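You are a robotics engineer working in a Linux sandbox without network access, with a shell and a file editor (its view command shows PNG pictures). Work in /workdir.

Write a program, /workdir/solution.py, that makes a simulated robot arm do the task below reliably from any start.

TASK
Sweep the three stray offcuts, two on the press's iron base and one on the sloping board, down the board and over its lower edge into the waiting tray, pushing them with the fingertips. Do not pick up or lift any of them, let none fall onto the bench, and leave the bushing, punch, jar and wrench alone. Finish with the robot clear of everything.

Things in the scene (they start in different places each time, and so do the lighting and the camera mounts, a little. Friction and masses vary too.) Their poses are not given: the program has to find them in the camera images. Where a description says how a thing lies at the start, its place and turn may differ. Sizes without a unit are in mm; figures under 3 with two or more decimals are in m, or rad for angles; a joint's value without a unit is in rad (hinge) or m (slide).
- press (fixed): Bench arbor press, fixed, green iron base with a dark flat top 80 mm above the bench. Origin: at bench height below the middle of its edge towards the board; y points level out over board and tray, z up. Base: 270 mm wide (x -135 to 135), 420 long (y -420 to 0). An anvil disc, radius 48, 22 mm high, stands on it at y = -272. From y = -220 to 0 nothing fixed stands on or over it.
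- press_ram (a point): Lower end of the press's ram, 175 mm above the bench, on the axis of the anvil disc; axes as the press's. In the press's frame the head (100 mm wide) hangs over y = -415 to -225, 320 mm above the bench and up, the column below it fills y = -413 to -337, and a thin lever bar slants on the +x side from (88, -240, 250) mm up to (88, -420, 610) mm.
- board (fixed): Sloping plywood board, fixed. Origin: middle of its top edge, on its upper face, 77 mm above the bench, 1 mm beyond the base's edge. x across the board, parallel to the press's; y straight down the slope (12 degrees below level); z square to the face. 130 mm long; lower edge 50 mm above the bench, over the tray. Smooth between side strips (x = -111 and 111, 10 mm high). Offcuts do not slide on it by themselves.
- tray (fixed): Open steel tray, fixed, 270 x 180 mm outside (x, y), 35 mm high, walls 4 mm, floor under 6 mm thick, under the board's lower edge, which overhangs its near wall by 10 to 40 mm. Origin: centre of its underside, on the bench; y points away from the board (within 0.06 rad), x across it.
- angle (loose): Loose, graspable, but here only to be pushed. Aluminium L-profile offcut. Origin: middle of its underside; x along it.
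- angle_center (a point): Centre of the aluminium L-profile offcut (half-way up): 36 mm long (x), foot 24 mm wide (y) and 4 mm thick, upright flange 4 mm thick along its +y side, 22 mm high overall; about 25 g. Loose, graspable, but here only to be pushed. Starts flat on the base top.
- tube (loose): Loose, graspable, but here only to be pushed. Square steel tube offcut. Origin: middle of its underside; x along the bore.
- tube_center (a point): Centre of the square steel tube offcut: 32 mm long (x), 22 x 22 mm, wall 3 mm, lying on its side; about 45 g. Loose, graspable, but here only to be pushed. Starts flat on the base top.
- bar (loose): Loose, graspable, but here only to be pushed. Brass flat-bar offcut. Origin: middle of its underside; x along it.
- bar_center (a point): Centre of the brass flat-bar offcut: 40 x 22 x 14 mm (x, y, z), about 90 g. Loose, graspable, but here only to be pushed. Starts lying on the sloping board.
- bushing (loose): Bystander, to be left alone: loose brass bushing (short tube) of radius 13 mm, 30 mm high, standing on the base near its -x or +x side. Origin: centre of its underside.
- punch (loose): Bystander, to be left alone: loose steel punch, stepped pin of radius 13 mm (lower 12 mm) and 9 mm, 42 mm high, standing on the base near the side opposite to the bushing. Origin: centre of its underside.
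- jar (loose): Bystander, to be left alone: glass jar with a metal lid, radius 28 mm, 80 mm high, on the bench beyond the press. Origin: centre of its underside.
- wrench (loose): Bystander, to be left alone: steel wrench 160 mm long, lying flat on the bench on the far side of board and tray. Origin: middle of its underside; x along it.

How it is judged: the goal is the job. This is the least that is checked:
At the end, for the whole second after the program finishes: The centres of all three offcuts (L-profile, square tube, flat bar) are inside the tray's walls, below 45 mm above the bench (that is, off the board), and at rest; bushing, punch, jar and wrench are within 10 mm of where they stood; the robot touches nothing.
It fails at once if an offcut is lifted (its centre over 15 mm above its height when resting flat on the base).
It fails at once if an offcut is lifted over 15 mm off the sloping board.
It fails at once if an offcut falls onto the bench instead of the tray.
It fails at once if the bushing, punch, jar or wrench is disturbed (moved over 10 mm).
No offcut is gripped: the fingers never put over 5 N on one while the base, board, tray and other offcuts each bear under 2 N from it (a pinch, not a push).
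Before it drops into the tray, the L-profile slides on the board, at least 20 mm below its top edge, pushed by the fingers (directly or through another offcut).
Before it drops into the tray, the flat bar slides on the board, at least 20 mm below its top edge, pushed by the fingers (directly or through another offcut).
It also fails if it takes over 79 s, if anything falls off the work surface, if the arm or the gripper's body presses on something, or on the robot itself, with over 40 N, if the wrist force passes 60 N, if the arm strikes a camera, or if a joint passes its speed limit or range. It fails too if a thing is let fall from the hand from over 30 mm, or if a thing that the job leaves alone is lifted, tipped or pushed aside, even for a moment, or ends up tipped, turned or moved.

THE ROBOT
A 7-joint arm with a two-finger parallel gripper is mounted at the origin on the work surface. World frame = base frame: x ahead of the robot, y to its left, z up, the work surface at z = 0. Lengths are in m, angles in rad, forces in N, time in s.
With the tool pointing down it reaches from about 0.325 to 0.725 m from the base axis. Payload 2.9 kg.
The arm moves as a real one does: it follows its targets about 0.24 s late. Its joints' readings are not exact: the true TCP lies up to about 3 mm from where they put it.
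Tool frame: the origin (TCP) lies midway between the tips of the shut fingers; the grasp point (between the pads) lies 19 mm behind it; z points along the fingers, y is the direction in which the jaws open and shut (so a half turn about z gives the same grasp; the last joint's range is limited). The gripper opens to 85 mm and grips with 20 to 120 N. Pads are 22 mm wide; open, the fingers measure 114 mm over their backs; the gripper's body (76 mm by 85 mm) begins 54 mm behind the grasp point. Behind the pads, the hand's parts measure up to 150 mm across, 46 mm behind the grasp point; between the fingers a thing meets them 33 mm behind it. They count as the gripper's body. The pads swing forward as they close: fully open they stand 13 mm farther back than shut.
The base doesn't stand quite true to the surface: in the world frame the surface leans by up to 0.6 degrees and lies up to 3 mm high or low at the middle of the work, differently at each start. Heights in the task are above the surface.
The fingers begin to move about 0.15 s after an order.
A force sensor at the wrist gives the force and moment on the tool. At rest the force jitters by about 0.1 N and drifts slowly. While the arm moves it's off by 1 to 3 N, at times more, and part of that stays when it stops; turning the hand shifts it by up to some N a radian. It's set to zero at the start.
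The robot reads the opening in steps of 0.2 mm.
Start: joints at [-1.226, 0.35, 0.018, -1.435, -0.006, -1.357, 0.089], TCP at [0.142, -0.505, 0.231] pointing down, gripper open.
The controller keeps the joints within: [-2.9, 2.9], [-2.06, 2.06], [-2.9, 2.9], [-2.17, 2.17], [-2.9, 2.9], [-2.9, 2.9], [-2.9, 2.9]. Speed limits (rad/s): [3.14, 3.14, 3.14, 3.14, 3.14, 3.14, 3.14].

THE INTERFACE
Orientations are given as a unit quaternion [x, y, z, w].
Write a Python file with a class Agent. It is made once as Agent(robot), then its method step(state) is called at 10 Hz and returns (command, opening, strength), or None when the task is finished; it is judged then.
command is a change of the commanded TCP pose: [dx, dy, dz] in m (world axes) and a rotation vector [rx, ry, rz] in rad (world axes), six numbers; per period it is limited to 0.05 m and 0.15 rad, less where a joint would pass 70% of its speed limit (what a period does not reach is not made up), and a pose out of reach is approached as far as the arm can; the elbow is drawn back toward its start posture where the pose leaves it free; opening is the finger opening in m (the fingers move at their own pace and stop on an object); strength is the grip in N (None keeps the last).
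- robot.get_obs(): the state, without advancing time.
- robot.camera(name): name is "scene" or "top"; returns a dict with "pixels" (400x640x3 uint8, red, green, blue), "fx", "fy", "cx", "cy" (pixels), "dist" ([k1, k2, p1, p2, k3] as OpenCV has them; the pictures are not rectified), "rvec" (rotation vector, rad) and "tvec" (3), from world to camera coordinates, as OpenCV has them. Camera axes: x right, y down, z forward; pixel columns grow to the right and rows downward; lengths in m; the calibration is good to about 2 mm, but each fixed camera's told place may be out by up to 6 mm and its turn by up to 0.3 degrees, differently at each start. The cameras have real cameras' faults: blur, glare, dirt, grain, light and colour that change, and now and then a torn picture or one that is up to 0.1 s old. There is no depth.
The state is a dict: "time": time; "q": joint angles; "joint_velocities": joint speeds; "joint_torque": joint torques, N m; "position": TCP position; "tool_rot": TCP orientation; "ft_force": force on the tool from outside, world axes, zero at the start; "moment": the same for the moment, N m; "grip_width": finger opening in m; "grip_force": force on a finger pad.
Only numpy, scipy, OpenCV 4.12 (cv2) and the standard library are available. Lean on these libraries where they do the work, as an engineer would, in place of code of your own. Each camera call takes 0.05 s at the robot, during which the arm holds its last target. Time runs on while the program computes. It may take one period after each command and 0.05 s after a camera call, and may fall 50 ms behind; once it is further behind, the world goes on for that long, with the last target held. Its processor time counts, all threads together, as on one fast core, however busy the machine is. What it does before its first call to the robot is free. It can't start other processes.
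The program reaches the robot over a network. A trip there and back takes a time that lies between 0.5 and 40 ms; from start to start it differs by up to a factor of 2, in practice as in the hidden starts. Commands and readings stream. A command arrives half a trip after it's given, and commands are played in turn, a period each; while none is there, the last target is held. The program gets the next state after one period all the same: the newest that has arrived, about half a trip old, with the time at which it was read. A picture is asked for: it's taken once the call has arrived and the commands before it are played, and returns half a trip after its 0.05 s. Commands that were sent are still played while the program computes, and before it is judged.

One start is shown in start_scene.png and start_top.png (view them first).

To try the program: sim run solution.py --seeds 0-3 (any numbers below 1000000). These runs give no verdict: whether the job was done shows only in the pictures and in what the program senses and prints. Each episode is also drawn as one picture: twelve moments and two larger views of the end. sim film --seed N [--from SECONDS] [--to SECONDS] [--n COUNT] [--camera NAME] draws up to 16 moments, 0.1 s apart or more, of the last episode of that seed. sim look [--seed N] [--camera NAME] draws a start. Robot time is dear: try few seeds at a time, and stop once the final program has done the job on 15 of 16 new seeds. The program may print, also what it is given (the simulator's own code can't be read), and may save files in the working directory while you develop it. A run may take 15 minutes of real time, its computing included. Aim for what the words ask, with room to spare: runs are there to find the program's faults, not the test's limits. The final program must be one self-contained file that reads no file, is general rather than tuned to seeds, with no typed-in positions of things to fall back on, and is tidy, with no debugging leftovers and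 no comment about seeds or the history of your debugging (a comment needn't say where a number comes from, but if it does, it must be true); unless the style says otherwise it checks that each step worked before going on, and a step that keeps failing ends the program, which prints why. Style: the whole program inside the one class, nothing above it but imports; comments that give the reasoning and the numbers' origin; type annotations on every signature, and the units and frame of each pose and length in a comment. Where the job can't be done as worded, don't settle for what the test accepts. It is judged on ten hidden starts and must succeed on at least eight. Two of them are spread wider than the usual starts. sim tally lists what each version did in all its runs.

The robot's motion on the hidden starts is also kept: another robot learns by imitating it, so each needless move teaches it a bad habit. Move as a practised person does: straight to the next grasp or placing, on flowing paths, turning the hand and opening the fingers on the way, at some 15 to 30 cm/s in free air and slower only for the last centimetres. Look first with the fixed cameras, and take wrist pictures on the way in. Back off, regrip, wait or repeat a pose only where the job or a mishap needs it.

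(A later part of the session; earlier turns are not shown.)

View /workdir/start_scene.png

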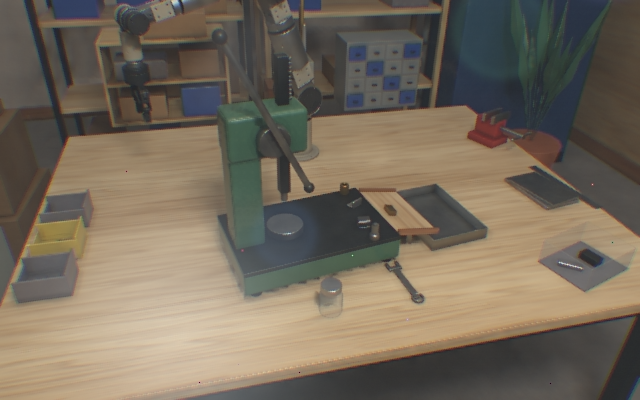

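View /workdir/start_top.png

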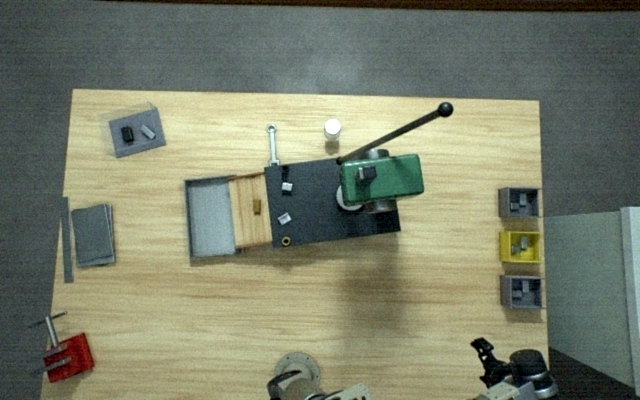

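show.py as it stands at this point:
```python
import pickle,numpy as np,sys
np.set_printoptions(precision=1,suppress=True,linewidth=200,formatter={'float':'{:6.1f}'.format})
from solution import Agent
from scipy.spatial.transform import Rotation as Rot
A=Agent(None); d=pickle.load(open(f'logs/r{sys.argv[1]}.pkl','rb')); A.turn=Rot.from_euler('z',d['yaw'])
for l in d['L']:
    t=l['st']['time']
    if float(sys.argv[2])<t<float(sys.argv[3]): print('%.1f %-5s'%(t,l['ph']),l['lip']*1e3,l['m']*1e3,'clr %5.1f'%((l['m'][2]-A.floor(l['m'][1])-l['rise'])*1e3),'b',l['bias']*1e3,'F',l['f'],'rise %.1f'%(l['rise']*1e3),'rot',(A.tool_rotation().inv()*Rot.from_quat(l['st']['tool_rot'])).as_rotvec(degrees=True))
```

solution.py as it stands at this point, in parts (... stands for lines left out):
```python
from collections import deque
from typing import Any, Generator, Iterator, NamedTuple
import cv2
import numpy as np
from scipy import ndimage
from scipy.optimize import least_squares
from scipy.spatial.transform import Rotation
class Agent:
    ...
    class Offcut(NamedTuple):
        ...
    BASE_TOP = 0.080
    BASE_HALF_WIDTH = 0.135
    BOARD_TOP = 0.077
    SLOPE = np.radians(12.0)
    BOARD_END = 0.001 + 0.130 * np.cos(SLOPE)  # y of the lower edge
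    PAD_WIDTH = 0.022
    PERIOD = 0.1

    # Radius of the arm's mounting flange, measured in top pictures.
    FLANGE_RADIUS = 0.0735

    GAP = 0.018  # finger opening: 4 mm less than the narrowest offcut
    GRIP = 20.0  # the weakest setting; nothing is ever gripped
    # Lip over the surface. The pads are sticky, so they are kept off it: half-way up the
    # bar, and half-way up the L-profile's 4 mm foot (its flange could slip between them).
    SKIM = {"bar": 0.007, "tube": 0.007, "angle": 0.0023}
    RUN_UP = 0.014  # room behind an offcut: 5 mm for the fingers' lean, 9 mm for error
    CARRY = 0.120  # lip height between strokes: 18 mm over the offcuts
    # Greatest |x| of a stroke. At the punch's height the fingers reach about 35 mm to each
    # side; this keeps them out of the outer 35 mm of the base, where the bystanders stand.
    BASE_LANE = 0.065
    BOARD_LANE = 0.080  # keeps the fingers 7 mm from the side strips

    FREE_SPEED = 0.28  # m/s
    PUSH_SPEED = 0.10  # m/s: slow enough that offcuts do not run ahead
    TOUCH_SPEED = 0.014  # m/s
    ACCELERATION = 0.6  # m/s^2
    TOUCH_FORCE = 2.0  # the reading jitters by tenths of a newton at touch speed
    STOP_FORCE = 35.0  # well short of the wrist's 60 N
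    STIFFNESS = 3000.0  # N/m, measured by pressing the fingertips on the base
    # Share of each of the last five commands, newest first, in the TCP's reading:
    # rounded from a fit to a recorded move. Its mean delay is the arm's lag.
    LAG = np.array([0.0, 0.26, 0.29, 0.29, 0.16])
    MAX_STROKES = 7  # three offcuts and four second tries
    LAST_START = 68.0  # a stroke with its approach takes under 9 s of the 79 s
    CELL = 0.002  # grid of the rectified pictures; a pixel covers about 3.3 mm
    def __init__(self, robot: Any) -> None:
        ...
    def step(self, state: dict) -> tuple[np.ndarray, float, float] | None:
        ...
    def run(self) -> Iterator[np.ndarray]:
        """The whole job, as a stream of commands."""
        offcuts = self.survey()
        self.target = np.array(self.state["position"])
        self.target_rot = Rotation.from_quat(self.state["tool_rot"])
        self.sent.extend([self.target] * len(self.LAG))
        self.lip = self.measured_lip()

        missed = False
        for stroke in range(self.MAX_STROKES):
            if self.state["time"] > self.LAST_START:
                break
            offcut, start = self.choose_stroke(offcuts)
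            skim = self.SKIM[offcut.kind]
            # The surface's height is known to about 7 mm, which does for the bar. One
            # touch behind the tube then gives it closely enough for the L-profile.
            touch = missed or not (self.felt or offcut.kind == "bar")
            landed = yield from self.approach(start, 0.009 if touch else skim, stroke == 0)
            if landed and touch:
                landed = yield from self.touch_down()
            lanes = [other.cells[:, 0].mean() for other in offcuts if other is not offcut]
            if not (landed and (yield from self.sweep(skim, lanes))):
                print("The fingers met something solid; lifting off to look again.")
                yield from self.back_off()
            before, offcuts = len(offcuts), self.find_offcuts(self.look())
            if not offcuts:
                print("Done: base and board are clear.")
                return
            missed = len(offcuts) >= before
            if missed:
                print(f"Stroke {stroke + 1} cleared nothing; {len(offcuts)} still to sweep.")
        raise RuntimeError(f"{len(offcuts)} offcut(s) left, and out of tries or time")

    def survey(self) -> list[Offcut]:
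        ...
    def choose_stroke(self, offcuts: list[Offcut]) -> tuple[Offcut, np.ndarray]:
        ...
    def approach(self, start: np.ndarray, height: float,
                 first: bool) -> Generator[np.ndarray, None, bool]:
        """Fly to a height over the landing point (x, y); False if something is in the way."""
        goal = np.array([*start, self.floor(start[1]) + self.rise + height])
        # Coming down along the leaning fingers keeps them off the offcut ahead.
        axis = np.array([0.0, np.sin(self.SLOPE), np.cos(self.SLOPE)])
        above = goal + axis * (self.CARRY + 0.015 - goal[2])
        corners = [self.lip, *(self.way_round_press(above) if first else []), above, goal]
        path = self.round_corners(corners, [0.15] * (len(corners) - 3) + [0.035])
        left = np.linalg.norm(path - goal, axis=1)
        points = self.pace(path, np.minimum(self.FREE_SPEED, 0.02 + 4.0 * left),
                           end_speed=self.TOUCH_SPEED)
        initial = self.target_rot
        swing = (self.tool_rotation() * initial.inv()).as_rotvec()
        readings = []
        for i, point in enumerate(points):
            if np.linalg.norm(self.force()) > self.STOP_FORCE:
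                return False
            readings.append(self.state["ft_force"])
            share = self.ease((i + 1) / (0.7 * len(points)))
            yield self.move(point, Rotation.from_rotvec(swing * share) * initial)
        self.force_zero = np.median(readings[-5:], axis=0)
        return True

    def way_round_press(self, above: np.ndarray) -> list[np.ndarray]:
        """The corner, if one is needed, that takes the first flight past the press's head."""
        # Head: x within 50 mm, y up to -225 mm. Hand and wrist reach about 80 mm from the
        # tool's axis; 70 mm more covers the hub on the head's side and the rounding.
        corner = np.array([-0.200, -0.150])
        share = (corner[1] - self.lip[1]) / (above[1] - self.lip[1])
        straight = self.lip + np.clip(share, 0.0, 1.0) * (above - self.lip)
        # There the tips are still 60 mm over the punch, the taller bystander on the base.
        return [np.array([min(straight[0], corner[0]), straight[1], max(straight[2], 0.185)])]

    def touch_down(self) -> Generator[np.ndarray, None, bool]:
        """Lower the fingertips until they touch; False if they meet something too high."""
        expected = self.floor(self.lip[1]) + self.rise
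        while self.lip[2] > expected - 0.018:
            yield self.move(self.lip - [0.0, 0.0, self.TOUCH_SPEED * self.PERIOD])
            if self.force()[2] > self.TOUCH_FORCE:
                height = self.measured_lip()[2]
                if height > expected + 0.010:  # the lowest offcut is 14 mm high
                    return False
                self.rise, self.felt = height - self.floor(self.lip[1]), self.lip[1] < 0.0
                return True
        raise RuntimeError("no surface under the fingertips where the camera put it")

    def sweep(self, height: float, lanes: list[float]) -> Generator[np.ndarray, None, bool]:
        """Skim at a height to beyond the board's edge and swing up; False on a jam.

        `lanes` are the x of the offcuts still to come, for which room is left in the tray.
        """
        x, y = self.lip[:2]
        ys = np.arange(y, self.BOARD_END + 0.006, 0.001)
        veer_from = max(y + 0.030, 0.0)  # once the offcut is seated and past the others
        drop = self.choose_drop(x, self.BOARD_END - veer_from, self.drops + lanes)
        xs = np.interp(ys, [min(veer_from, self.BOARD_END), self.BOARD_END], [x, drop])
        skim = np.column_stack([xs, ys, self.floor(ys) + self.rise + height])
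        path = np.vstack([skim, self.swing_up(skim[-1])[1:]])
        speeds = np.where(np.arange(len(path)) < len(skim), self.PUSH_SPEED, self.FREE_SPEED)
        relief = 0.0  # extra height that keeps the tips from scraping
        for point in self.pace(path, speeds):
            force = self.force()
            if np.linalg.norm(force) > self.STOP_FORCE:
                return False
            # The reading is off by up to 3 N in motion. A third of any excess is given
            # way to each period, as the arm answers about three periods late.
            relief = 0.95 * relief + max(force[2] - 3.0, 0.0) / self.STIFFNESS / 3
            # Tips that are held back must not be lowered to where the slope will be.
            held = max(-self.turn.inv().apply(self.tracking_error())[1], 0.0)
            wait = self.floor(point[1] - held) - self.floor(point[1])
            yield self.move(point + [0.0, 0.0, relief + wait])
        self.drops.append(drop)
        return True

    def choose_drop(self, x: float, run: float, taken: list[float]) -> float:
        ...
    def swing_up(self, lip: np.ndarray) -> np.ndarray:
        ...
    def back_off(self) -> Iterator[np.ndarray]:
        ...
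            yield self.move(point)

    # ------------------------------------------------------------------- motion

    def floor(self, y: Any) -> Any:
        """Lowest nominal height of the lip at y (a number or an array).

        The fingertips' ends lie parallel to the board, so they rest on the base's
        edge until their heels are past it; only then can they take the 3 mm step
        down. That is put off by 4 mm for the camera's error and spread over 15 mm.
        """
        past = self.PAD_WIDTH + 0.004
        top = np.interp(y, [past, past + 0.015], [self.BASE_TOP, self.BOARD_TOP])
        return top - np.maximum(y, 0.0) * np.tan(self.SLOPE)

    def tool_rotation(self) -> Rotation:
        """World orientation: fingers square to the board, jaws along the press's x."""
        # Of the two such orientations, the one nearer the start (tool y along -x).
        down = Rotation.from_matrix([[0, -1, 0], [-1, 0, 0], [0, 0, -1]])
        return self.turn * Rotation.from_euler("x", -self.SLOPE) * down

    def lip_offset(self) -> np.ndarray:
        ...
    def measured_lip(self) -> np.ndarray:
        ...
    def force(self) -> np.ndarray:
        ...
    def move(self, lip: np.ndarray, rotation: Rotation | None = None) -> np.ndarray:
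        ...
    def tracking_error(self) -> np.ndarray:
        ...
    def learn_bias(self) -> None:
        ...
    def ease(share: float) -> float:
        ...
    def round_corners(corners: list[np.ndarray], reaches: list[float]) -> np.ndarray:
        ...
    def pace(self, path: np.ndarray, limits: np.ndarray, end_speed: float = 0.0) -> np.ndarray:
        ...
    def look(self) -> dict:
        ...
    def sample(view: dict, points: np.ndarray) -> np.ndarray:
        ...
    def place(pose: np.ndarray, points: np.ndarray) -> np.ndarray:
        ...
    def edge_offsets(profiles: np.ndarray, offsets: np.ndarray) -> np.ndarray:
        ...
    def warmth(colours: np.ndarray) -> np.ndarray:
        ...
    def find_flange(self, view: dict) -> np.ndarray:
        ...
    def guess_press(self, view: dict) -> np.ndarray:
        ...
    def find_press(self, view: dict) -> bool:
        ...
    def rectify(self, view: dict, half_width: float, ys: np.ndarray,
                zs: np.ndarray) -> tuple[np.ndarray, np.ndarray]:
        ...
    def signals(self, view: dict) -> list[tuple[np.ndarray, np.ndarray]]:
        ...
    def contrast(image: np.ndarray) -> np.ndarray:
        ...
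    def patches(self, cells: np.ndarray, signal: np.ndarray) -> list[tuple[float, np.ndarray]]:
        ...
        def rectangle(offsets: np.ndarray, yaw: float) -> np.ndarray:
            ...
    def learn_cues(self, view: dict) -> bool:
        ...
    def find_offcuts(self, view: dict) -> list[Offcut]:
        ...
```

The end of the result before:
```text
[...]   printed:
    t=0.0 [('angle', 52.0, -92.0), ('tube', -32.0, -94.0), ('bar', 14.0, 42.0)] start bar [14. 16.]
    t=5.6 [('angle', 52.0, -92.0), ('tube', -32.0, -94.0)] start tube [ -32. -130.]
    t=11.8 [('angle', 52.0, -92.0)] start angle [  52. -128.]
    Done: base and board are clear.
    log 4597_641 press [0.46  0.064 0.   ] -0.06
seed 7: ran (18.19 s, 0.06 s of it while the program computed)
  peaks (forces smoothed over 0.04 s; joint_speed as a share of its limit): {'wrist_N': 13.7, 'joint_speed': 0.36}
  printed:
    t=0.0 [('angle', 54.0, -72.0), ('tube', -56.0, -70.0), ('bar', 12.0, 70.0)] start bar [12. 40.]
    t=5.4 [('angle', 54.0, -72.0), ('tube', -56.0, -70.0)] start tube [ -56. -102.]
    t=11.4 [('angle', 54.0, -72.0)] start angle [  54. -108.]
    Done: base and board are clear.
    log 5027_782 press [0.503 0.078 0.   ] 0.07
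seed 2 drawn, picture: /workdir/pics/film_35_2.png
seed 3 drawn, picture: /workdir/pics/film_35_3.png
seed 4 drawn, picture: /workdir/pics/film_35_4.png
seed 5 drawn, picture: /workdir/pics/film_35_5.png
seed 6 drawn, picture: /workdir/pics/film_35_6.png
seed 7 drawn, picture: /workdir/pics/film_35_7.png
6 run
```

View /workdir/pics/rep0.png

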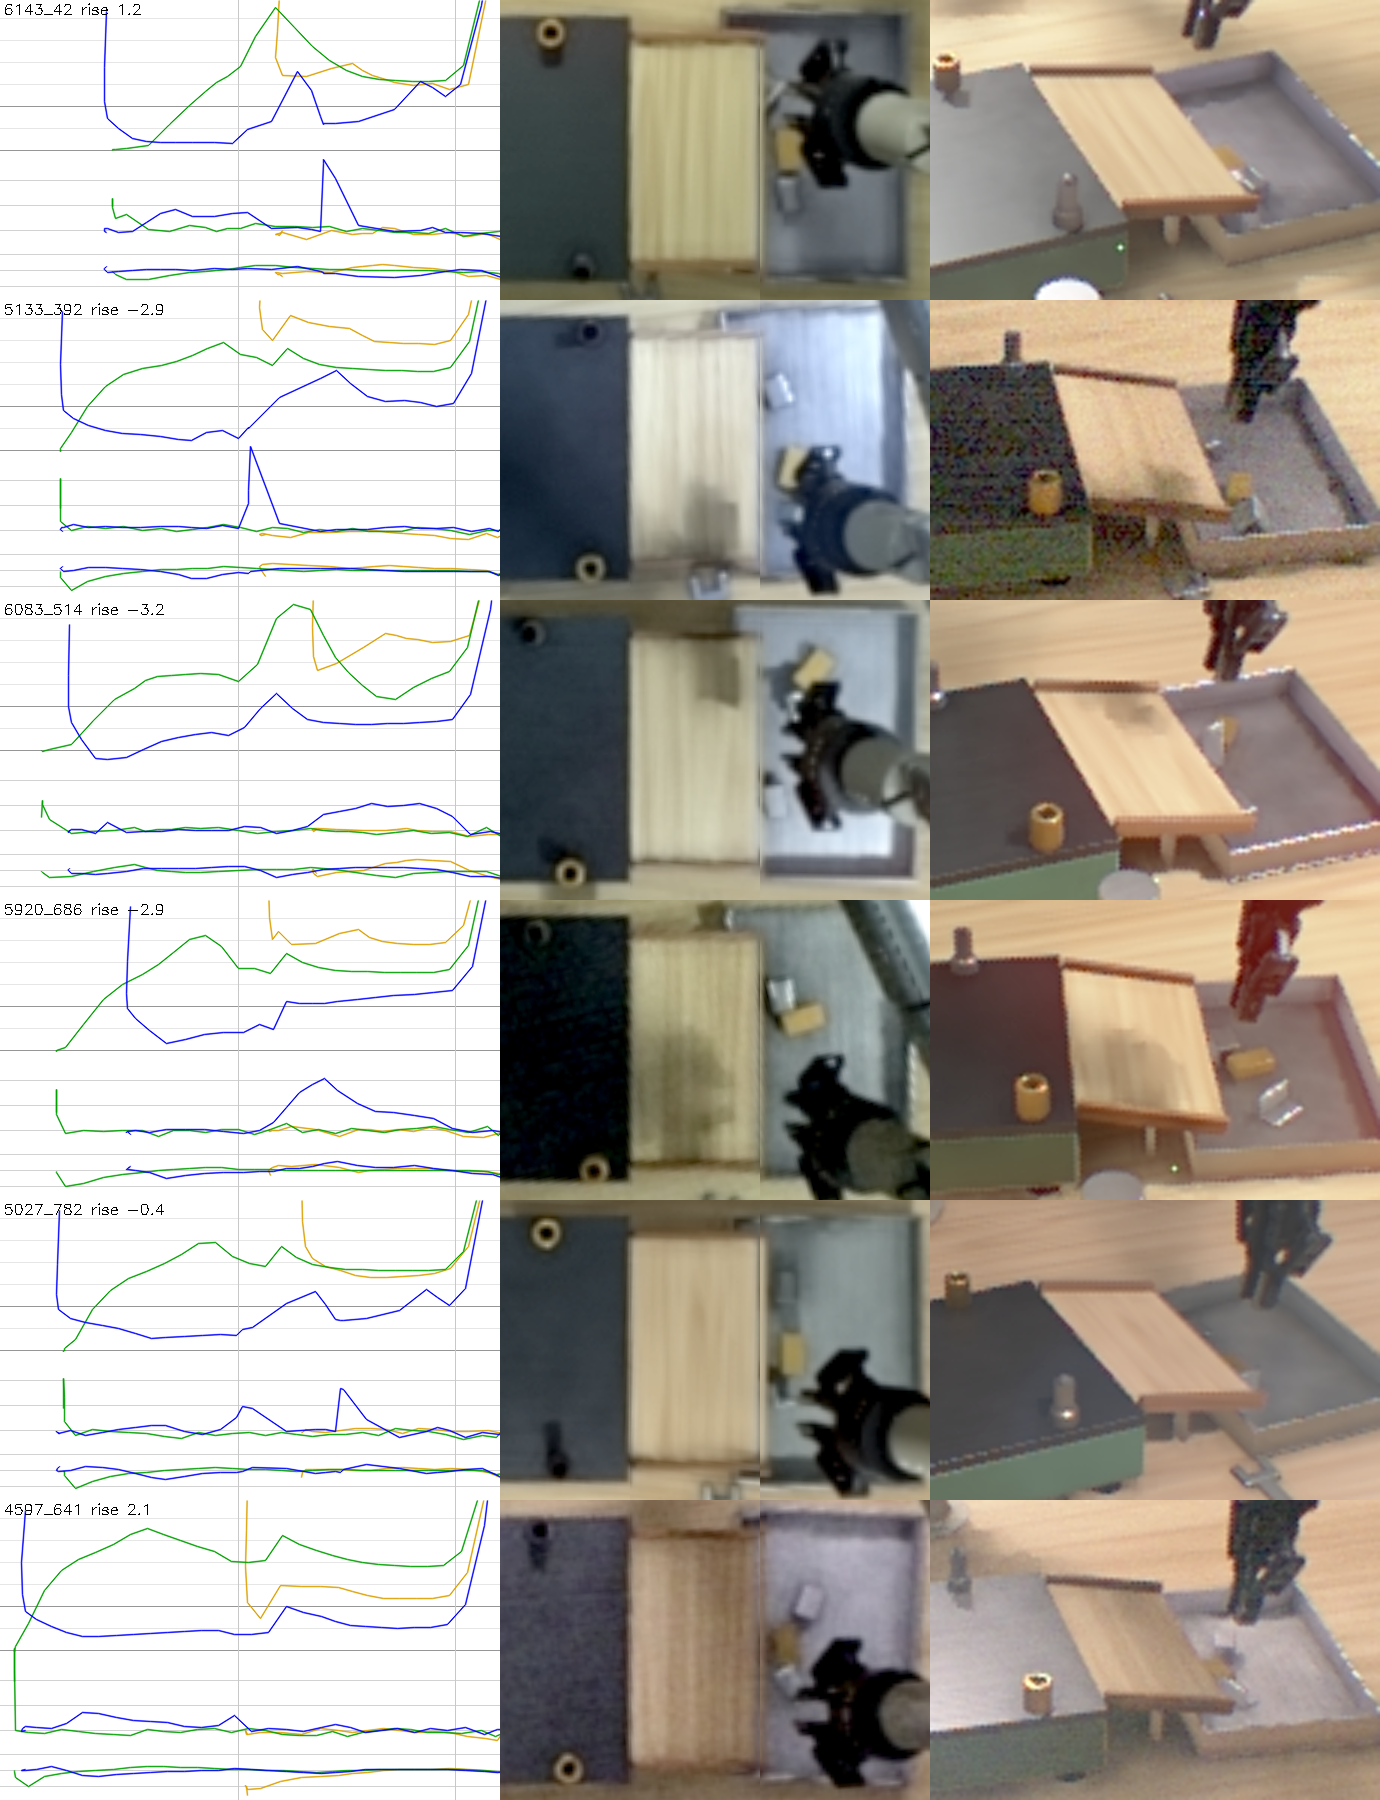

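```bash
cd /workdir; python3 show.py 5133_392 14.8 16.3; python3 show.py 6143_42 14.3 15.6; python3 - <<'E'
import pickle,numpy as np
np.set_printoptions(precision=2,suppress=True,linewidth=200)
for n in('5133_392','4597_641'):
  L=pickle.load(open(f'logs/r{n}.pkl','rb'))['L']
  v=np.array([l['st']['joint_velocities'] for l in L]); print(abs(v).max(0),abs(v).argmax(0))
  for l in L[:34]: s=l['st']; print(round(s['time'],1),s['position'],np.hypot(*s['position'][:2]).round(3),(l['m']*1e3).round(),s['q'],s['joint_velocities'],l['bias']*1e3)
E
```

```text
14.8 sweep [  52.0    4.3   78.4] [  49.8  -27.4   78.0] clr   0.9 b [  -1.9   -2.7    5.5] F [   0.1   -0.9    0.4] rise -2.9 rot [  -0.2    0.7   -0.0]
14.9 sweep [  52.0   14.0   76.4] [  50.0  -18.3   78.6] clr   1.6 b [  -1.9   -2.7    5.5] F [   0.7   -0.4    0.3] rise -2.9 rot [  -0.2    0.6    0.1]
15.0 sweep [  52.0   23.7   74.3] [  50.8   -8.9   78.8] clr   1.7 b [  -1.9   -2.7    5.5] F [   0.7    0.6    1.0] rise -2.9 rot [  -0.1    0.6    0.2]
15.1 sweep [  52.0   33.0   71.1] [  51.3    0.6   78.0] clr   1.0 b [  -1.9   -2.7    5.5] F [   0.0    0.1    0.3] rise -2.9 rot [  -0.1    0.6    0.2]
15.2 sweep [  52.0   42.2   69.3] [  51.2    6.0   77.8] clr   2.0 b [  -1.9   -2.7    5.5] F [  -2.7   -3.5    5.3] rise -2.9 rot [  -0.2    1.0    0.7]
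15.3 sweep [  52.0   51.9   69.8] [  51.2    6.1   77.8] clr   2.0 b [  -1.9   -2.7    5.5] F [  -5.1   -3.6    7.9] rise -2.9 rot [  -0.3    1.5    0.7]
15.4 sweep [  52.0   61.6   70.6] [  51.5    7.4   77.7] clr   2.2 b [  -1.9   -2.7    5.5] F [  -6.7  -15.9   16.7] rise -2.9 rot [  -0.4    2.2    0.9]
15.5 sweep [  52.0   71.3   66.5] [  52.5   24.4   73.8] clr   2.0 b [  -1.9   -2.7    5.5] F [  -0.1   -3.5    1.2] rise -2.9 rot [  -0.2    1.5    1.3]
15.6 sweep [  52.0   80.9   61.2] [  52.3   48.8   70.4] clr   6.7 b [  -1.9   -2.7    5.6] F [  -0.1    2.6   -0.4] rise -2.9 rot [   0.1    0.8    0.2]
15.7 sweep [  52.0   90.6   59.1] [  52.3   58.0   69.1] clr   7.4 b [  -1.9   -2.7    5.6] F [   0.0   -0.2    0.0] rise -2.9 rot [   0.0    0.7    0.2]
15.8 sweep [  52.0  100.3   57.3] [  52.4   66.1   66.2] clr   6.2 b [  -1.9   -2.7    5.6] F [   0.5   -0.7    0.1] rise -2.9 rot [  -0.0    0.7    0.3]
15.9 sweep [  52.0  110.0   55.1] [  52.2   76.1   62.9] clr   5.0 b [  -1.9   -2.7    5.5] F [  -0.8   -0.1    0.2] rise -2.9 rot [  -0.1    0.7    0.3]
16.0 sweep [  52.0  119.7   52.7] [  52.0   86.8   60.3] clr   4.6 b [  -1.9   -2.7    5.5] F [   0.0   -0.2    0.4] rise -2.9 rot [  -0.1    0.7    0.2]
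16.1 sweep [  52.0  129.3   50.5] [  51.7   98.1   58.0] clr   4.7 b [  -1.9   -2.7    5.5] F [   0.3   -0.5    0.8] rise -2.9 rot [  -0.0    0.6    0.1]
16.2 sweep [  52.0  139.9   49.4] [  51.7  107.6   55.7] clr   4.5 b [  -1.9   -2.7    5.5] F [   0.3   -0.6    0.3] rise -2.9 rot [  -0.0    0.6    0.1]
14.3 sweep [ -58.0   39.5   73.3] [ -57.6    5.9   81.8] clr   1.8 b [  -0.6   -2.1    6.5] F [  -0.4   -4.3    3.5] rise 1.2 rot [  -0.3    0.8   -0.2]
14.4 sweep [ -58.0   49.2   70.2] [ -58.0   19.8   79.6] clr   2.6 b [  -0.6   -2.1    6.5] F [   0.3   -1.4    0.4] rise 1.2 rot [  -0.2    0.2   -0.1]
14.5 sweep [ -58.0   59.0   68.1] [ -57.2   34.8   78.1] clr   6.1 b [  -0.6   -2.0    6.5] F [  -0.6   -0.0    0.6] rise 1.2 rot [   0.1    0.1   -0.5]
14.6 sweep [ -58.0   68.7   66.1] [ -57.9   43.4   74.5] clr   5.6 b [  -0.6   -2.0    6.5] F [  -0.1    0.2    0.1] rise 1.2 rot [  -0.1    0.1   -0.4]
14.7 sweep [ -58.0   78.5   64.0] [ -58.5   48.4   71.1] clr   3.2 b [  -0.6   -2.0    6.5] F [  -0.0   -0.1   -0.3] rise 1.2 rot [  -0.2    0.3   -0.2]
14.8 sweep [ -58.0   88.2   64.2] [ -58.7   50.2   70.0] clr   2.5 b [  -0.6   -2.0    6.5] F [   0.7    0.3   13.2] rise 1.2 rot [  -0.4    1.0    0.0]
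14.9 sweep [ -58.0   98.0   65.3] [ -58.8   50.6   70.0] clr   2.6 b [  -0.6   -2.0    6.5] F [   1.2   -9.9   14.1] rise 1.2 rot [  -0.5    1.6    0.6]
15.0 sweep [ -58.0  107.7   64.5] [ -59.0   57.4   68.6] clr   2.6 b [  -0.6   -2.0    6.5] F [   0.8   -8.0   10.3] rise 1.2 rot [  -0.5    1.8    0.8]
15.1 sweep [ -58.0  117.5   61.5] [ -59.7   70.8   65.9] clr   2.8 b [  -0.6   -2.0    6.5] F [   1.4   -2.4    0.9] rise 1.2 rot [  -0.6    1.5    0.6]
15.2 sweep [ -58.0  127.2   56.8] [ -59.9   91.9   62.6] clr   3.9 b [  -0.6   -2.0    6.5] F [   1.0   -0.2   -0.3] rise 1.2 rot [  -0.5    0.7   -0.1]
15.3 sweep [ -58.0  137.3   54.7] [ -59.4  107.3   61.8] clr   6.4 b [  -0.7   -2.0    6.5] F [   0.9    1.1   -0.2] rise 1.2 rot [  -0.3    0.6   -0.5]
15.4 sweep [ -58.0  151.7   57.1] [ -58.8  114.2   59.8] clr   5.9 b [  -0.7   -2.0    6.5] F [   0.0    0.3    0.5] rise 1.2 rot [  -0.4    0.7   -0.3]
15.5 sweep [ -58.0  160.0   75.1] [ -58.3  122.1   57.3] clr   5.0 b [  -0.7   -2.0    6.5] F [   0.1   -0.5   -0.4] rise 1.2 rot [  -0.4    0.7   -0.1]
[0.58 0.54 0.39 0.63 0.3  0.36 1.24] [ 13  24  16   8 149 110  16]
0.0 [ 0.14 -0.5   0.23] 0.523 [-315. -491.  224.] [-1.22  0.35  0.02 -1.44 -0.01 -1.36  0.09] [-0. -0.  0.  0.  0. -0. -0.] [0. 0. 0.]
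0.4 [ 0.14 -0.5   0.23] 0.523 [-315. -491.  224.] [-1.22  0.35  0.02 -1.44 -0.01 -1.36  0.09] [-0.    0.01  0.   -0.    0.    0.   -0.  ] [0. 0. 0.]
0.5 [ 0.14 -0.5   0.23] 0.523 [-315. -491.  224.] [-1.22  0.35  0.02 -1.44 -0.01 -1.36  0.09] [ 0.01 -0.01 -0.01 -0.01  0.01 -0.    0.05] [-0.1  -0.07  0.1 ]
0.6 [ 0.14 -0.5   0.23] 0.521 [-315. -490.  225.] [-1.22  0.35  0.02 -1.45 -0.01 -1.35  0.1 ] [ 0.04 -0.13 -0.03 -0.16 -0.    0.09  0.13] [-0.1  -0.07  0.1 ]
0.7 [ 0.14 -0.49  0.23] 0.515 [-316. -483.  226.] [-1.21  0.33  0.01 -1.47 -0.01 -1.34  0.12] [ 0.19 -0.22 -0.05 -0.31  0.    0.15  0.24] [-0.2  -0.15  0.2 ]
0.8 [ 0.15 -0.48  0.23] 0.506 [-310. -470.  225.] [-1.19  0.3   0.01 -1.51 -0.01 -1.32  0.15] [ 0.28 -0.3   0.04 -0.44 -0.02  0.21  0.38] [-0.2  -0.15  0.2 ]
0.9 [ 0.16 -0.47  0.23] 0.493 [-302. -453.  223.] [-1.15  0.27  0.01 -1.56 -0.01 -1.3   0.19] [ 0.36 -0.38 -0.02 -0.55 -0.04  0.25  0.52] [-0.34 -0.47  0.29]
1.0 [ 0.17 -0.45  0.22] 0.477 [-294. -431.  221.] [-1.11  0.23  0.01 -1.62 -0.01 -1.27  0.25] [ 0.45 -0.43  0.   -0.61 -0.06  0.27  0.66] [-0.34 -0.47  0.29]
1.1 [ 0.18 -0.42  0.22] 0.46 [-286. -407.  219.] [-1.06  0.18  0.01 -1.68 -0.02 -1.24  0.32] [ 0.5  -0.45 -0.   -0.63 -0.08  0.26  0.77] [-0.47 -0.79  0.37]
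1.2 [ 0.19 -0.4   0.22] 0.442 [-279. -381.  216.] [-1.01  0.14  0.01 -1.74 -0.03 -1.22  0.41] [ 0.52 -0.45  0.07 -0.61 -0.11  0.18  0.88] [-0.47 -0.79  0.37]
1.3 [ 0.2  -0.37  0.22] 0.425 [-270. -355.  214.] [-0.96  0.09  0.02 -1.8  -0.04 -1.2   0.5 ] [ 0.54 -0.44  0.13 -0.59 -0.13  0.23  0.96] [-1.37 -1.12  1.1 ]
1.4 [ 0.22 -0.35  0.21] 0.409 [-261. -329.  211.] [-0.9   0.05  0.04 -1.86 -0.06 -1.18  0.6 ] [ 0.55 -0.41  0.19 -0.55 -0.15  0.2   1.05] [-1.37 -1.12  1.1 ]
1.5 [ 0.23 -0.32  0.21] 0.395 [-251. -303.  207.] [-0.85  0.01  0.06 -1.91 -0.07 -1.16  0.71] [ 0.56 -0.36  0.25 -0.5  -0.16  0.18  1.12] [-1.04 -1.16  1.82]
1.6 [ 0.24 -0.3   0.21] 0.383 [-240. -276.  204.] [-0.79 -0.02  0.09 -1.96 -0.09 -1.14  0.82] [ 0.58 -0.29  0.3  -0.43 -0.17  0.15  1.18] [-1.04 -1.16  1.82]
1.7 [ 0.26 -0.27  0.2 ] 0.374 [-229. -250.  200.] [-0.74 -0.05  0.12 -2.   -0.11 -1.13  0.94] [ 0.53 -0.22  0.33 -0.36 -0.18  0.11  1.22] [-0.95 -1.31  2.51]
1.8 [ 0.27 -0.25  0.2 ] 0.368 [-218. -226.  196.] [-0.68 -0.06  0.16 -2.03 -0.12 -1.12  1.07] [ 0.52 -0.12  0.38 -0.27 -0.17  0.09  1.24] [-0.95 -1.31  2.51]
1.9 [ 0.28 -0.23  0.19] 0.364 [-206. -202.  192.] [-0.63 -0.07  0.19 -2.05 -0.14 -1.11  1.19] [ 0.51 -0.02  0.39 -0.18 -0.18  0.07  1.24] [-1.04 -1.45  3.19]
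2.0 [ 0.3  -0.21  0.19] 0.365 [-192. -179.  189.] [-0.58 -0.07  0.23 -2.07 -0.16 -1.1   1.31] [ 0.51  0.05  0.38 -0.07 -0.2   0.04  1.22] [-1.04 -1.45  3.19]
2.1 [ 0.32 -0.19  0.19] 0.368 [-177. -156.  186.] [-0.53 -0.06  0.27 -2.07 -0.18 -1.1   1.43] [ 0.49  0.19  0.36  0.01 -0.22  0.02  1.17] [-1.04 -1.45  3.19]
2.2 [ 0.33 -0.17  0.18] 0.373 [-164. -134.  179.] [-0.48 -0.03  0.3  -2.07 -0.2  -1.1   1.55] [ 0.47  0.29  0.31  0.06 -0.22  0.01  1.1 ] [-1.04 -1.45  3.19]
2.3 [ 0.35 -0.15  0.18] 0.382 [-147. -114.  174.] [-0.44 -0.    0.33 -2.06 -0.23 -1.1   1.65] [ 0.46  0.37  0.26  0.21 -0.24  0.    1.  ] [-0.95 -1.54  3.59]
2.4 [ 0.37 -0.13  0.17] 0.396 [-127.  -94.  170.] [-0.39  0.04  0.36 -2.03 -0.25 -1.1   1.74] [ 0.44  0.44  0.2   0.3  -0.24 -0.01  0.88] [-1.04 -1.54  3.59]
2.5 [ 0.4  -0.11  0.17] 0.412 [-108.  -74.  165.] [-0.35  0.09  0.37 -2.   -0.27 -1.11  1.83] [ 0.42  0.49  0.15  0.38 -0.23 -0.08  0.75] [-1.04 -1.64  3.99]
2.6 [ 0.42 -0.1   0.16] 0.429 [-88. -56. 160.] [-0.31  0.14  0.38 -1.95 -0.3  -1.12  1.89] [ 0.4   0.52  0.1   0.45 -0.22 -0.11  0.62] [-1.04 -1.64  3.99]
2.7 [ 0.44 -0.08  0.16] 0.448 [-68. -37. 155.] [-0.27  0.19  0.39 -1.91 -0.32 -1.13  1.95] [ 0.39  0.54  0.05  0.5  -0.2  -0.13  0.52] [-1.04 -1.88  4.19]
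2.8 [ 0.46 -0.06  0.15] 0.467 [-47. -19. 150.] [-0.23  0.25  0.4  -1.85 -0.34 -1.14  2.  ] [ 0.37  0.54  0.02  0.52 -0.19 -0.11  0.43] [-1.66 -1.88  4.19]
2.9 [ 0.48 -0.05  0.14] 0.486 [-28.  -3. 142.] [-0.2   0.3   0.4  -1.8  -0.36 -1.15  2.04] [ 0.33  0.51 -0.    0.43 -0.17 -0.02  0.34] [-2.27 -2.12  4.39]
3.0 [ 0.5  -0.04  0.13] 0.5 [-15.  11. 132.] [-0.17  0.34  0.39 -1.77 -0.37 -1.15  2.06] [ 0.26  0.41 -0.1   0.25 -0.13  0.04  0.22] [-2.27 -1.93  4.39]
3.1 [ 0.51 -0.03  0.12] 0.509 [ -6.  17. 120.] [-0.14  0.38  0.38 -1.75 -0.38 -1.14  2.08] [ 0.2   0.3  -0.15  0.11 -0.09  0.17  0.13] [-2.59 -2.02  4.66]
3.2 [ 0.51 -0.03  0.11] 0.514 [ -1.  19. 110.] [-0.13  0.41  0.36 -1.74 -0.39 -1.12  2.09] [ 0.14  0.22 -0.18  0.05 -0.04  0.18  0.04] [-2.59 -2.02  4.66]
3.3 [ 0.52 -0.03  0.1 ] 0.518 [  3.  18. 101.] [-0.11  0.43  0.34 -1.74 -0.39 -1.1   2.09] [ 0.12  0.16 -0.19  0.02 -0.01  0.16  0.  ] [-2.9  -2.12  4.92]
3.4 [ 0.52 -0.03  0.1 ] 0.519 [ 4. 16. 94.] [-0.1   0.44  0.32 -1.74 -0.39 -1.09  2.09] [ 0.11  0.11 -0.19  0.01 -0.    0.13 -0.  ] [-3.77 -2.12  4.92]
3.5 [ 0.52 -0.04  0.09] 0.521 [ 6. 14. 90.] [-0.09  0.45  0.31 -1.74 -0.39 -1.08  2.09] [ 0.11  0.08 -0.18  0.02 -0.    0.09 -0.03] [-3.47 -2.13  5.3 ]
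3.6 [ 0.52 -0.04  0.09] 0.522 [ 7. 13. 87.] [-0.08  0.46  0.29 -1.74 -0.39 -1.07  2.09] [ 0.09  0.06 -0.11  0.04  0.06  0.05 -0.  ] [-3.03 -2.13  5.3 ]
[1.89 0.57 0.88 0.69 0.37 0.35 1.43] [ 17  26  17   8  17 113  18]
0.0 [ 0.14 -0.51  0.23] 0.525 [-281. -577.  226.] [-1.23  0.35  0.02 -1.43 -0.   -1.36  0.09] [-0. -0. -0.  0.  0. -0.  0.] [0. 0. 0.]
0.3 [ 0.14 -0.51  0.23] 0.525 [-281. -577.  226.] [-1.23  0.35  0.02 -1.43 -0.   -1.36  0.09] [ 0. -0. -0.  0.  0.  0.  0.] [0. 0. 0.]
0.4 [ 0.14 -0.51  0.23] 0.525 [-281. -577.  226.] [-1.23  0.35  0.02 -1.43 -0.   -1.36  0.09] [ 0.03 -0.01 -0.01 -0.01 -0.    0.01  0.03] [ 0.01 -0.02  0.02]
0.5 [ 0.14 -0.5   0.23] 0.524 [-280. -575.  227.] [-1.22  0.35  0.02 -1.44 -0.   -1.35  0.1 ] [ 0.09 -0.14 -0.04 -0.18 -0.02  0.08  0.09] [ 0.01 -0.02  0.02]
0.6 [ 0.15 -0.5   0.23] 0.516 [-279. -567.  227.] [-1.21  0.33  0.01 -1.47 -0.   -1.34  0.11] [ 0.16 -0.23 -0.05 -0.33 -0.01  0.14  0.17] [ 0.02 -0.04  0.04]
0.7 [ 0.15 -0.48  0.23] 0.505 [-277. -554.  227.] [-1.19  0.3   0.01 -1.51 -0.   -1.32  0.13] [ 0.23 -0.32 -0.05 -0.46 -0.01  0.19  0.28] [ 0.02 -0.04  0.04]
0.8 [ 0.15 -0.47  0.23] 0.491 [-273. -537.  225.] [-1.16  0.26  0.01 -1.56 -0.   -1.3   0.16] [ 0.32 -0.42 -0.04 -0.59 -0.02  0.23  0.39] [ 0.02 -0.37  0.09]
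0.9 [ 0.16 -0.44  0.23] 0.472 [-268. -515.  224.] [-1.13  0.22  0.   -1.62 -0.01 -1.28  0.21] [ 0.38 -0.49 -0.02 -0.66 -0.04  0.25  0.51] [ 0.02 -0.37  0.09]
1.0 [ 0.17 -0.42  0.22] 0.452 [-263. -490.  222.] [-1.09  0.17  0.   -1.69 -0.01 -1.25  0.27] [ 0.43 -0.53  0.   -0.69 -0.06  0.24  0.61] [ 0.02 -0.66  0.14]
1.1 [ 0.17 -0.39  0.22] 0.431 [-258. -464.  220.] [-1.04  0.11  0.   -1.76 -0.02 -1.23  0.33] [ 0.44 -0.55  0.02 -0.69 -0.08  0.22  0.71] [ 0.02 -0.66  0.14]
1.2 [ 0.18 -0.37  0.22] 0.408 [-254. -437.  218.] [-1.    0.06  0.01 -1.83 -0.03 -1.21  0.41] [ 0.47 -0.55  0.11 -0.67 -0.1   0.21  0.8 ] [ 0.01 -0.46  0.92]
1.3 [ 0.19 -0.34  0.22] 0.388 [-249. -410.  215.] [-0.95  0.    0.02 -1.89 -0.04 -1.19  0.49] [ 0.47 -0.55  0.17 -0.64 -0.1   0.17  0.87] [ 0.01 -0.46  0.92]
1.4 [ 0.19 -0.31  0.21] 0.368 [-244. -383.  212.] [-0.9  -0.05  0.04 -1.96 -0.05 -1.18  0.58] [ 0.47 -0.53  0.23 -0.61 -0.09  0.14  0.94] [ 0.02 -0.59  1.69]
1.5 [ 0.2  -0.29  0.21] 0.35 [-239. -356.  210.] [-0.86 -0.1   0.07 -2.02 -0.06 -1.17  0.68] [ 0.49 -0.5   0.26 -0.56 -0.09  0.1   1.01] [ 0.02 -0.59  1.69]
1.6 [ 0.2  -0.26  0.21] 0.332 [-235. -330.  206.] [-0.8  -0.15  0.09 -2.07 -0.07 -1.16  0.78] [ 0.63 -0.44  0.19 -0.49 -0.12  0.05  1.12] [ 0.02 -0.62  1.96]
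1.7 [ 0.21 -0.23  0.21] 0.317 [-229. -303.  203.] [-0.7  -0.19  0.09 -2.11 -0.08 -1.16  0.9 ] [ 1.35 -0.3  -0.25 -0.35 -0.23  0.01  1.3 ] [ 0.02 -0.62  1.96]
1.8 [ 0.22 -0.21  0.2 ] 0.305 [-221. -277.  201.] [-0.54 -0.21  0.04 -2.14 -0.11 -1.16  1.04] [ 1.73 -0.15 -0.62 -0.2  -0.34 -0.02  1.35] [ 0.03 -0.66  2.23]
1.9 [ 0.23 -0.19  0.2 ] 0.297 [-215. -256.  199.] [-0.36 -0.22 -0.04 -2.15 -0.15 -1.16  1.17] [ 1.89 -0.05 -0.88 -0.11 -0.37 -0.07  1.42] [ 0.03 -0.66  2.23]
2.0 [ 0.24 -0.17  0.2 ] 0.291 [-208. -236.  196.] [-0.17 -0.22 -0.12 -2.16 -0.18 -1.16  1.32] [ 1.84  0.   -0.73 -0.04 -0.3  -0.06  1.43] [ 0.02 -0.68  2.53]
2.1 [ 0.25 -0.15  0.2 ] 0.289 [-197. -212.  193.] [-0.   -0.21 -0.18 -2.16 -0.2  -1.17  1.45] [ 1.49  0.14 -0.32  0.   -0.18 -0.01  1.3 ] [ 0.02 -0.68  2.53]
2.2 [ 0.26 -0.12  0.19] 0.289 [-186. -189.  188.] [ 0.11 -0.19 -0.19 -2.16 -0.21 -1.17  1.57] [ 0.88  0.26  0.02  0.01 -0.04  0.03  1.09] [ 0.02 -0.7   2.83]
2.3 [ 0.27 -0.1   0.18] 0.291 [-178. -168.  183.] [ 0.18 -0.16 -0.18 -2.16 -0.22 -1.17  1.67] [0.52 0.35 0.24 0.08 0.01 0.07 0.93] [ 0.02 -0.7   2.83]
2.4 [ 0.29 -0.08  0.18] 0.3 [-162. -147.  179.] [ 0.22 -0.12 -0.15 -2.14 -0.22 -1.16  1.76] [0.33 0.43 0.31 0.2  0.   0.08 0.78] [ 0.01 -0.92  3.1 ]
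2.5 [ 0.31 -0.06  0.18] 0.314 [-145. -127.  175.] [ 0.25 -0.08 -0.12 -2.12 -0.22 -1.15  1.83] [ 0.23  0.49  0.31  0.29 -0.    0.13  0.65] [ 0.01 -0.92  3.1 ]
2.6 [ 0.33 -0.05  0.17] 0.33 [-126. -108.  171.] [ 0.27 -0.03 -0.09 -2.09 -0.22 -1.14  1.89] [ 0.17  0.53  0.27  0.36 -0.    0.07  0.52] [ 0.   -1.15  3.38]
2.7 [ 0.35 -0.03  0.17] 0.348 [-107.  -89.  167.] [ 0.28  0.03 -0.06 -2.05 -0.22 -1.13  1.94] [ 0.13  0.56  0.23  0.43 -0.    0.05  0.41] [ 0.   -1.15  3.38]
2.8 [ 0.37 -0.01  0.16] 0.369 [-87. -70. 162.] [ 0.29  0.08 -0.04 -2.   -0.22 -1.13  1.97] [0.1  0.57 0.24 0.48 0.01 0.02 0.33] [-0.04 -1.43  3.7 ]
2.9 [0.39 0.01 0.16] 0.39 [-66. -50. 157.] [ 0.3   0.14 -0.02 -1.95 -0.22 -1.13  2.  ] [ 0.09  0.56  0.17  0.53 -0.01  0.    0.27] [-0.04 -1.43  3.7 ]
3.0 [0.41 0.02 0.15] 0.413 [-45. -32. 152.] [ 0.31  0.2  -0.   -1.9  -0.22 -1.13  2.03] [0.08 0.56 0.15 0.54 0.   0.   0.23] [-0.09 -1.72  4.02]
3.1 [0.43 0.04 0.15] 0.434 [-26. -16. 145.] [ 0.32  0.25  0.01 -1.85 -0.22 -1.13  2.05] [ 0.06  0.52  0.1   0.44  0.   -0.    0.19] [-0.09 -1.72  4.02]
3.2 [0.45 0.05 0.14] 0.449 [-13.  -4. 134.] [ 0.32  0.3   0.02 -1.81 -0.22 -1.12  2.06] [0.04 0.43 0.04 0.24 0.   0.16 0.13] [-0.3  -1.84  4.33]
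3.3 [0.46 0.06 0.12] 0.459 [ -4.   3. 122.] [ 0.33  0.34  0.02 -1.8  -0.22 -1.1   2.07] [ 0.03  0.3  -0.    0.08 -0.03  0.21  0.07] [-0.3  -1.84  4.33]
3.4 [0.46 0.06 0.11] 0.465 [  1.   6. 111.] [ 0.33  0.36  0.02 -1.79 -0.22 -1.08  2.08] [ 0.    0.22  0.    0.01 -0.02  0.21  0.02] [-0.51 -1.95  4.65]
3.5 [0.46 0.06 0.1 ] 0.468 [  5.   7. 102.] [ 0.33  0.38  0.02 -1.79 -0.22 -1.06  2.08] [-0.    0.15 -0.05 -0.   -0.02  0.17  0.01] [-0.51 -1.95  4.65]
```

```bash
cd /workdir; cat > k2.py <<'E'
import pickle,numpy as np,glob
from scipy.optimize import least_squares
from scipy.spatial.transform import Rotation as Rot
S=[l['st'] for f in glob.glob('logs/r*.pkl') for l in pickle.load(open(f,'rb'))['L']]
p=np.array([s['position'] for s in S]); ax=Rot.from_quat([s['tool_rot'] for s in S]).apply([0,0,-1]); q=np.array([s['q'] for s in S])
def f(x):
    w=p+x[0]*ax-[0,0,x[1]]; return np.linalg.norm(w,axis=1)-np.sqrt(x[2]+x[3]*np.cos(q[:,3]))
r=least_squares(f,[.37,.31,.3,.3]); print(r.x,r.fun.std()); x=r.x
for a in(0,.5,.8,2.,2.05,2.1,2.17): print(a,np.sqrt(x[2]+x[3]*np.cos(a)))
print(q.min(0),q.max(0))
E
python3 k2.py
```

```text
[0.30687869 0.21266133 0.34441386 0.32760335] 0.008023979344939937
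0 0.819766560380852
0.5 0.7949294624979932
0.8 0.7567412467981709
2.0 0.4561608945823583
2.05 0.4397327609749139
2.1 0.42311296852883895
2.17 0.3995628421922746
[-1.23024022 -0.22147233 -0.18885961 -2.16311816 -0.41853555 -1.39870742
  0.09048568] [ 6.79487567e-01  8.68308612e-01  5.00686514e-01 -1.00871112e+00
 -1.04824981e-03 -8.92660309e-01  2.33781086e+00]
```

```bash
cd /workdir; python3 - <<'E'
exec(open('ed.py').read())
between("    def way_round_press","    def touch_down",'''    def way_round_press(self, above: np.ndarray) -> np.ndarray:
        """The corner that takes the first flight past the press's head to `above`."""
        # The head fills |x| < 50 mm up to y = -225 mm, with a hub about 35 mm thick on its
        # side. That leaves 100 mm to the tool's axis, of which the hand takes 45 to 65.
        x, y = -0.185, -0.150
        share = np.clip((y - self.lip[1]) / (above[1] - self.lip[1]), 0.0, 1.0)
        corner = self.lip + share * (above - self.lip)
        corner[0] = min(corner[0], x)
        # Near the arm's own base the hand must go higher, or the elbow folds to its limit.
        # By a fit to recorded moves, it stays clear while the TCP is 0.48 m or more from
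        # a point 0.094 m below the world's origin. 185 mm clears the punch by 60.
        radius = np.linalg.norm((self.origin + self.turn.apply(corner))[:2])
        corner[2] = max(np.sqrt(max(0.48 ** 2 - radius ** 2, 0.0)) - 0.094, 0.185)
        return corner

''')
rep("*(self.way_round_press(above) if first else [])","*([self.way_round_press(above)] if first else [])")
rep('''            share = self.ease((i + 1) / (0.7 * len(points)))''','''            share = self.ease((i + 1) / (0.85 * len(points)))''')
between("    # Lip over the surface.","    RUN_UP",'''    # Lip over the surface. The pads are sticky and snag on it, so they are kept off it,
    # but below the top of the 14 mm bar and of the L-profile's 4 mm foot (its flange
    # alone could slip between them). The arm runs up to 1 mm below these.
    SKIM = {"bar": 0.0055, "tube": 0.007, "angle": 0.0032}
''')
between("    PUSH_SPEED","    TOUCH_SPEED",'''    # m/s: slow enough that offcuts do not run ahead; slowest where the tips are lowest.
    PUSH_SPEED = {"bar": 0.10, "tube": 0.11, "angle": 0.08}
''')
rep("def sweep(self, height: float, lanes","def sweep(self, kind: str, lanes")
rep('"""Skim at a height to beyond','"""Push a kind of offcut to beyond')
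rep("self.floor(ys) + self.rise + height])","self.floor(ys) + self.rise + self.SKIM[kind]])")
rep("        speeds = np.where(np.arange(len(path)) < len(skim), self.PUSH_SPEED, self.FREE_SPEED)\n","        speeds = np.full(len(path), self.FREE_SPEED)\n        speeds[:len(skim)] = self.PUSH_SPEED[kind]\n")
rep("            skim = self.SKIM[offcut.kind]\n","")
rep("            landed = yield from self.approach(start, 0.009 if touch else skim, stroke == 0)","            height = 0.009 if touch else self.SKIM[offcut.kind]\n            landed = yield from self.approach(start, height, first=stroke == 0)")
rep("self.sweep(skim, lanes)","self.sweep(offcut.kind, lanes)")
between("        The fingertips' ends lie parallel","    def tool_rotation",'''        The fingertips' ends lie parallel to the board, so they rest on the base's
        edge until their heels are past it; only then can they take the 3 mm step
        down. The slope is begun 4 mm late, as the lagging arm cuts the corner.
        """
        knots = np.array([0.004, self.PAD_WIDTH + 0.002, self.PAD_WIDTH + 0.022, 0.3])
        tops = np.array([self.BASE_TOP] * 2 + [self.BOARD_TOP] * 2)
        starts = np.array([0.004, 0.004, 0.001, 0.001])  # y at which each slope is at its top
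        return np.interp(y, knots, tops - (knots - starts) * np.tan(self.SLOPE))

''')
save()
E
cat > fl.py <<'E'
import numpy as np,itertools
from solution import Agent
from scipy.spatial.transform import Rotation as Rot
def box(p,x,y): return np.hypot(np.maximum(abs(p[:,0])-x,0),np.maximum(np.maximum(y[0]-p[:,1],p[:,1]-y[1]),0))
for px,py,yaw,st in itertools.product((.42,.46,.55,.68),(-.1,.1),(-.33,.33),((-.05,.0),(.05,-.13))):
    a=Agent(None); a.origin=np.array([px,py,0]); a.turn=Rot.from_euler('z',yaw); a.target=np.array([.142,-.505,.231]); a.target_rot=Rot.from_quat([.799,-.601,0,0])
    a.state=dict(position=a.target,ft_force=np.zeros(3)); a.sent.extend([a.target]*5); a.lip=a.measured_lip(); a.learn_bias=lambda:None; P=[];X=[]
    for c in a.approach(np.array(st),.006,True): P.append(a.target); X.append(a.target_rot.apply([0,0,-1]))
    P=np.array(P);X=np.array(X); d=np.linalg.norm(P+.307*X-[0,0,.213],axis=1); Q=a.turn.inv().apply(P-a.origin); U=a.turn.inv().apply(X)
    hd=min(box(Q+U*h,.05,(-.415,-.225)).min() for h in(.06,.15,.25)); side=Q[(abs(Q[:,0]+.118)<.06)&(Q[:,1]<.03),2]
    print(px,py,yaw,st,'T',len(P)/10,'d %.3f head %.3f (start %.3f) zmax %.3f z at side %.3f len %.2f/%.2f'%(d.min(),hd,box(Q[:1],.05,(-.415,-.225))[0],Q[:,2].max(),side.min() if len(side) else 9,np.linalg.norm(np.diff(P,axis=0),axis=1).sum(),np.linalg.norm(P[0]-P[-1])))
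E
python3 fl.py
```

```text
0.42 -0.1 -0.33 (-0.05, 0.0) T 2.9 d 0.429 head 0.091 (start 0.099) zmax 0.281 z at side 0.151 len 0.60/0.49
0.42 -0.1 -0.33 (0.05, -0.13) T 2.8 d 0.471 head 0.091 (start 0.099) zmax 0.282 z at side 0.218 len 0.59/0.40
0.42 -0.1 0.33 (-0.05, 0.0) T 2.5 d 0.402 head 0.178 (start 0.342) zmax 0.230 z at side 0.132 len 0.49/0.46
0.42 -0.1 0.33 (0.05, -0.13) T 2.6 d 0.498 head 0.091 (start 0.342) zmax 0.230 z at side 0.160 len 0.52/0.49
0.42 0.1 -0.33 (-0.05, 0.0) T 3.7 d 0.458 head 0.073 (start 0.245) zmax 0.321 z at side 0.153 len 0.82/0.66
0.42 0.1 -0.33 (0.05, -0.13) T 3.6 d 0.457 head 0.073 (start 0.245) zmax 0.321 z at side 0.232 len 0.81/0.55
0.42 0.1 0.33 (-0.05, 0.0) T 3.2 d 0.419 head 0.152 (start 0.412) zmax 0.262 z at side 0.153 len 0.70/0.64
0.42 0.1 0.33 (0.05, -0.13) T 3.3 d 0.463 head 0.092 (start 0.412) zmax 0.261 z at side 0.205 len 0.72/0.63
0.46 -0.1 -0.33 (-0.05, 0.0) T 2.9 d 0.458 head 0.123 (start 0.138) zmax 0.265 z at side 0.150 len 0.60/0.51
0.46 -0.1 -0.33 (0.05, -0.13) T 2.9 d 0.479 head 0.091 (start 0.138) zmax 0.266 z at side 0.205 len 0.59/0.43
0.46 -0.1 0.33 (-0.05, 0.0) T 2.6 d 0.438 head 0.189 (start 0.380) zmax 0.230 z at side 0.131 len 0.52/0.49
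0.46 -0.1 0.33 (0.05, -0.13) T 2.7 d 0.520 head 0.091 (start 0.379) zmax 0.231 z at side 0.160 len 0.55/0.52
0.46 0.1 -0.33 (-0.05, 0.0) T 3.7 d 0.457 head 0.095 (start 0.263) zmax 0.304 z at side 0.152 len 0.82/0.68
0.46 0.1 -0.33 (0.05, -0.13) T 3.6 d 0.457 head 0.092 (start 0.263) zmax 0.305 z at side 0.232 len 0.81/0.57
0.46 0.1 0.33 (-0.05, 0.0) T 3.3 d 0.448 head 0.162 (start 0.448) zmax 0.246 z at side 0.148 len 0.71/0.65
0.46 0.1 0.33 (0.05, -0.13) T 3.3 d 0.464 head 0.092 (start 0.448) zmax 0.236 z at side 0.190 len 0.72/0.65
0.55 -0.1 -0.33 (-0.05, 0.0) T 2.9 d 0.477 head 0.136 (start 0.226) zmax 0.231 z at side 0.146 len 0.61/0.56
0.55 -0.1 -0.33 (0.05, -0.13) T 2.9 d 0.484 head 0.091 (start 0.226) zmax 0.231 z at side 0.177 len 0.61/0.50
0.55 -0.1 0.33 (-0.05, 0.0) T 2.8 d 0.490 head 0.207 (start 0.465) zmax 0.230 z at side 0.131 len 0.57/0.54
0.55 -0.1 0.33 (0.05, -0.13) T 3.0 d 0.562 head 0.092 (start 0.464) zmax 0.231 z at side 0.165 len 0.62/0.59
0.55 0.1 -0.33 (-0.05, 0.0) T 3.6 d 0.454 head 0.128 (start 0.319) zmax 0.252 z at side 0.151 len 0.81/0.72
0.55 0.1 -0.33 (0.05, -0.13) T 3.6 d 0.454 head 0.092 (start 0.319) zmax 0.253 z at side 0.199 len 0.80/0.63
0.55 0.1 0.33 (-0.05, 0.0) T 3.4 d 0.459 head 0.182 (start 0.530) zmax 0.231 z at side 0.142 len 0.73/0.70
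0.55 0.1 0.33 (0.05, -0.13) T 3.5 d 0.485 head 0.092 (start 0.530) zmax 0.231 z at side 0.165 len 0.76/0.71
0.68 -0.1 -0.33 (-0.05, 0.0) T 3.2 d 0.532 head 0.145 (start 0.355) zmax 0.231 z at side 0.144 len 0.69/0.65
0.68 -0.1 -0.33 (0.05, -0.13) T 3.2 d 0.532 head 0.091 (start 0.355) zmax 0.231 z at side 0.160 len 0.70/0.61
0.68 -0.1 0.33 (-0.05, 0.0) T 3.1 d 0.535 head 0.223 (start 0.588) zmax 0.230 z at side 0.132 len 0.67/0.64
0.68 -0.1 0.33 (0.05, -0.13) T 3.4 d 0.596 head 0.094 (start 0.588) zmax 0.231 z at side 0.162 len 0.74/0.71
0.68 0.1 -0.33 (-0.05, 0.0) T 3.8 d 0.477 head 0.137 (start 0.421) zmax 0.231 z at side 0.143 len 0.84/0.79
0.68 0.1 -0.33 (0.05, -0.13) T 3.8 d 0.477 head 0.091 (start 0.421) zmax 0.231 z at side 0.165 len 0.84/0.72
0.68 0.1 0.33 (-0.05, 0.0) T 3.6 d 0.504 head 0.202 (start 0.653) zmax 0.231 z at side 0.132 len 0.81/0.77
0.68 0.1 0.33 (0.05, -0.13) T 3.8 d 0.540 head 0.093 (start 0.652) zmax 0.231 z at side 0.165 len 0.85/0.81
```

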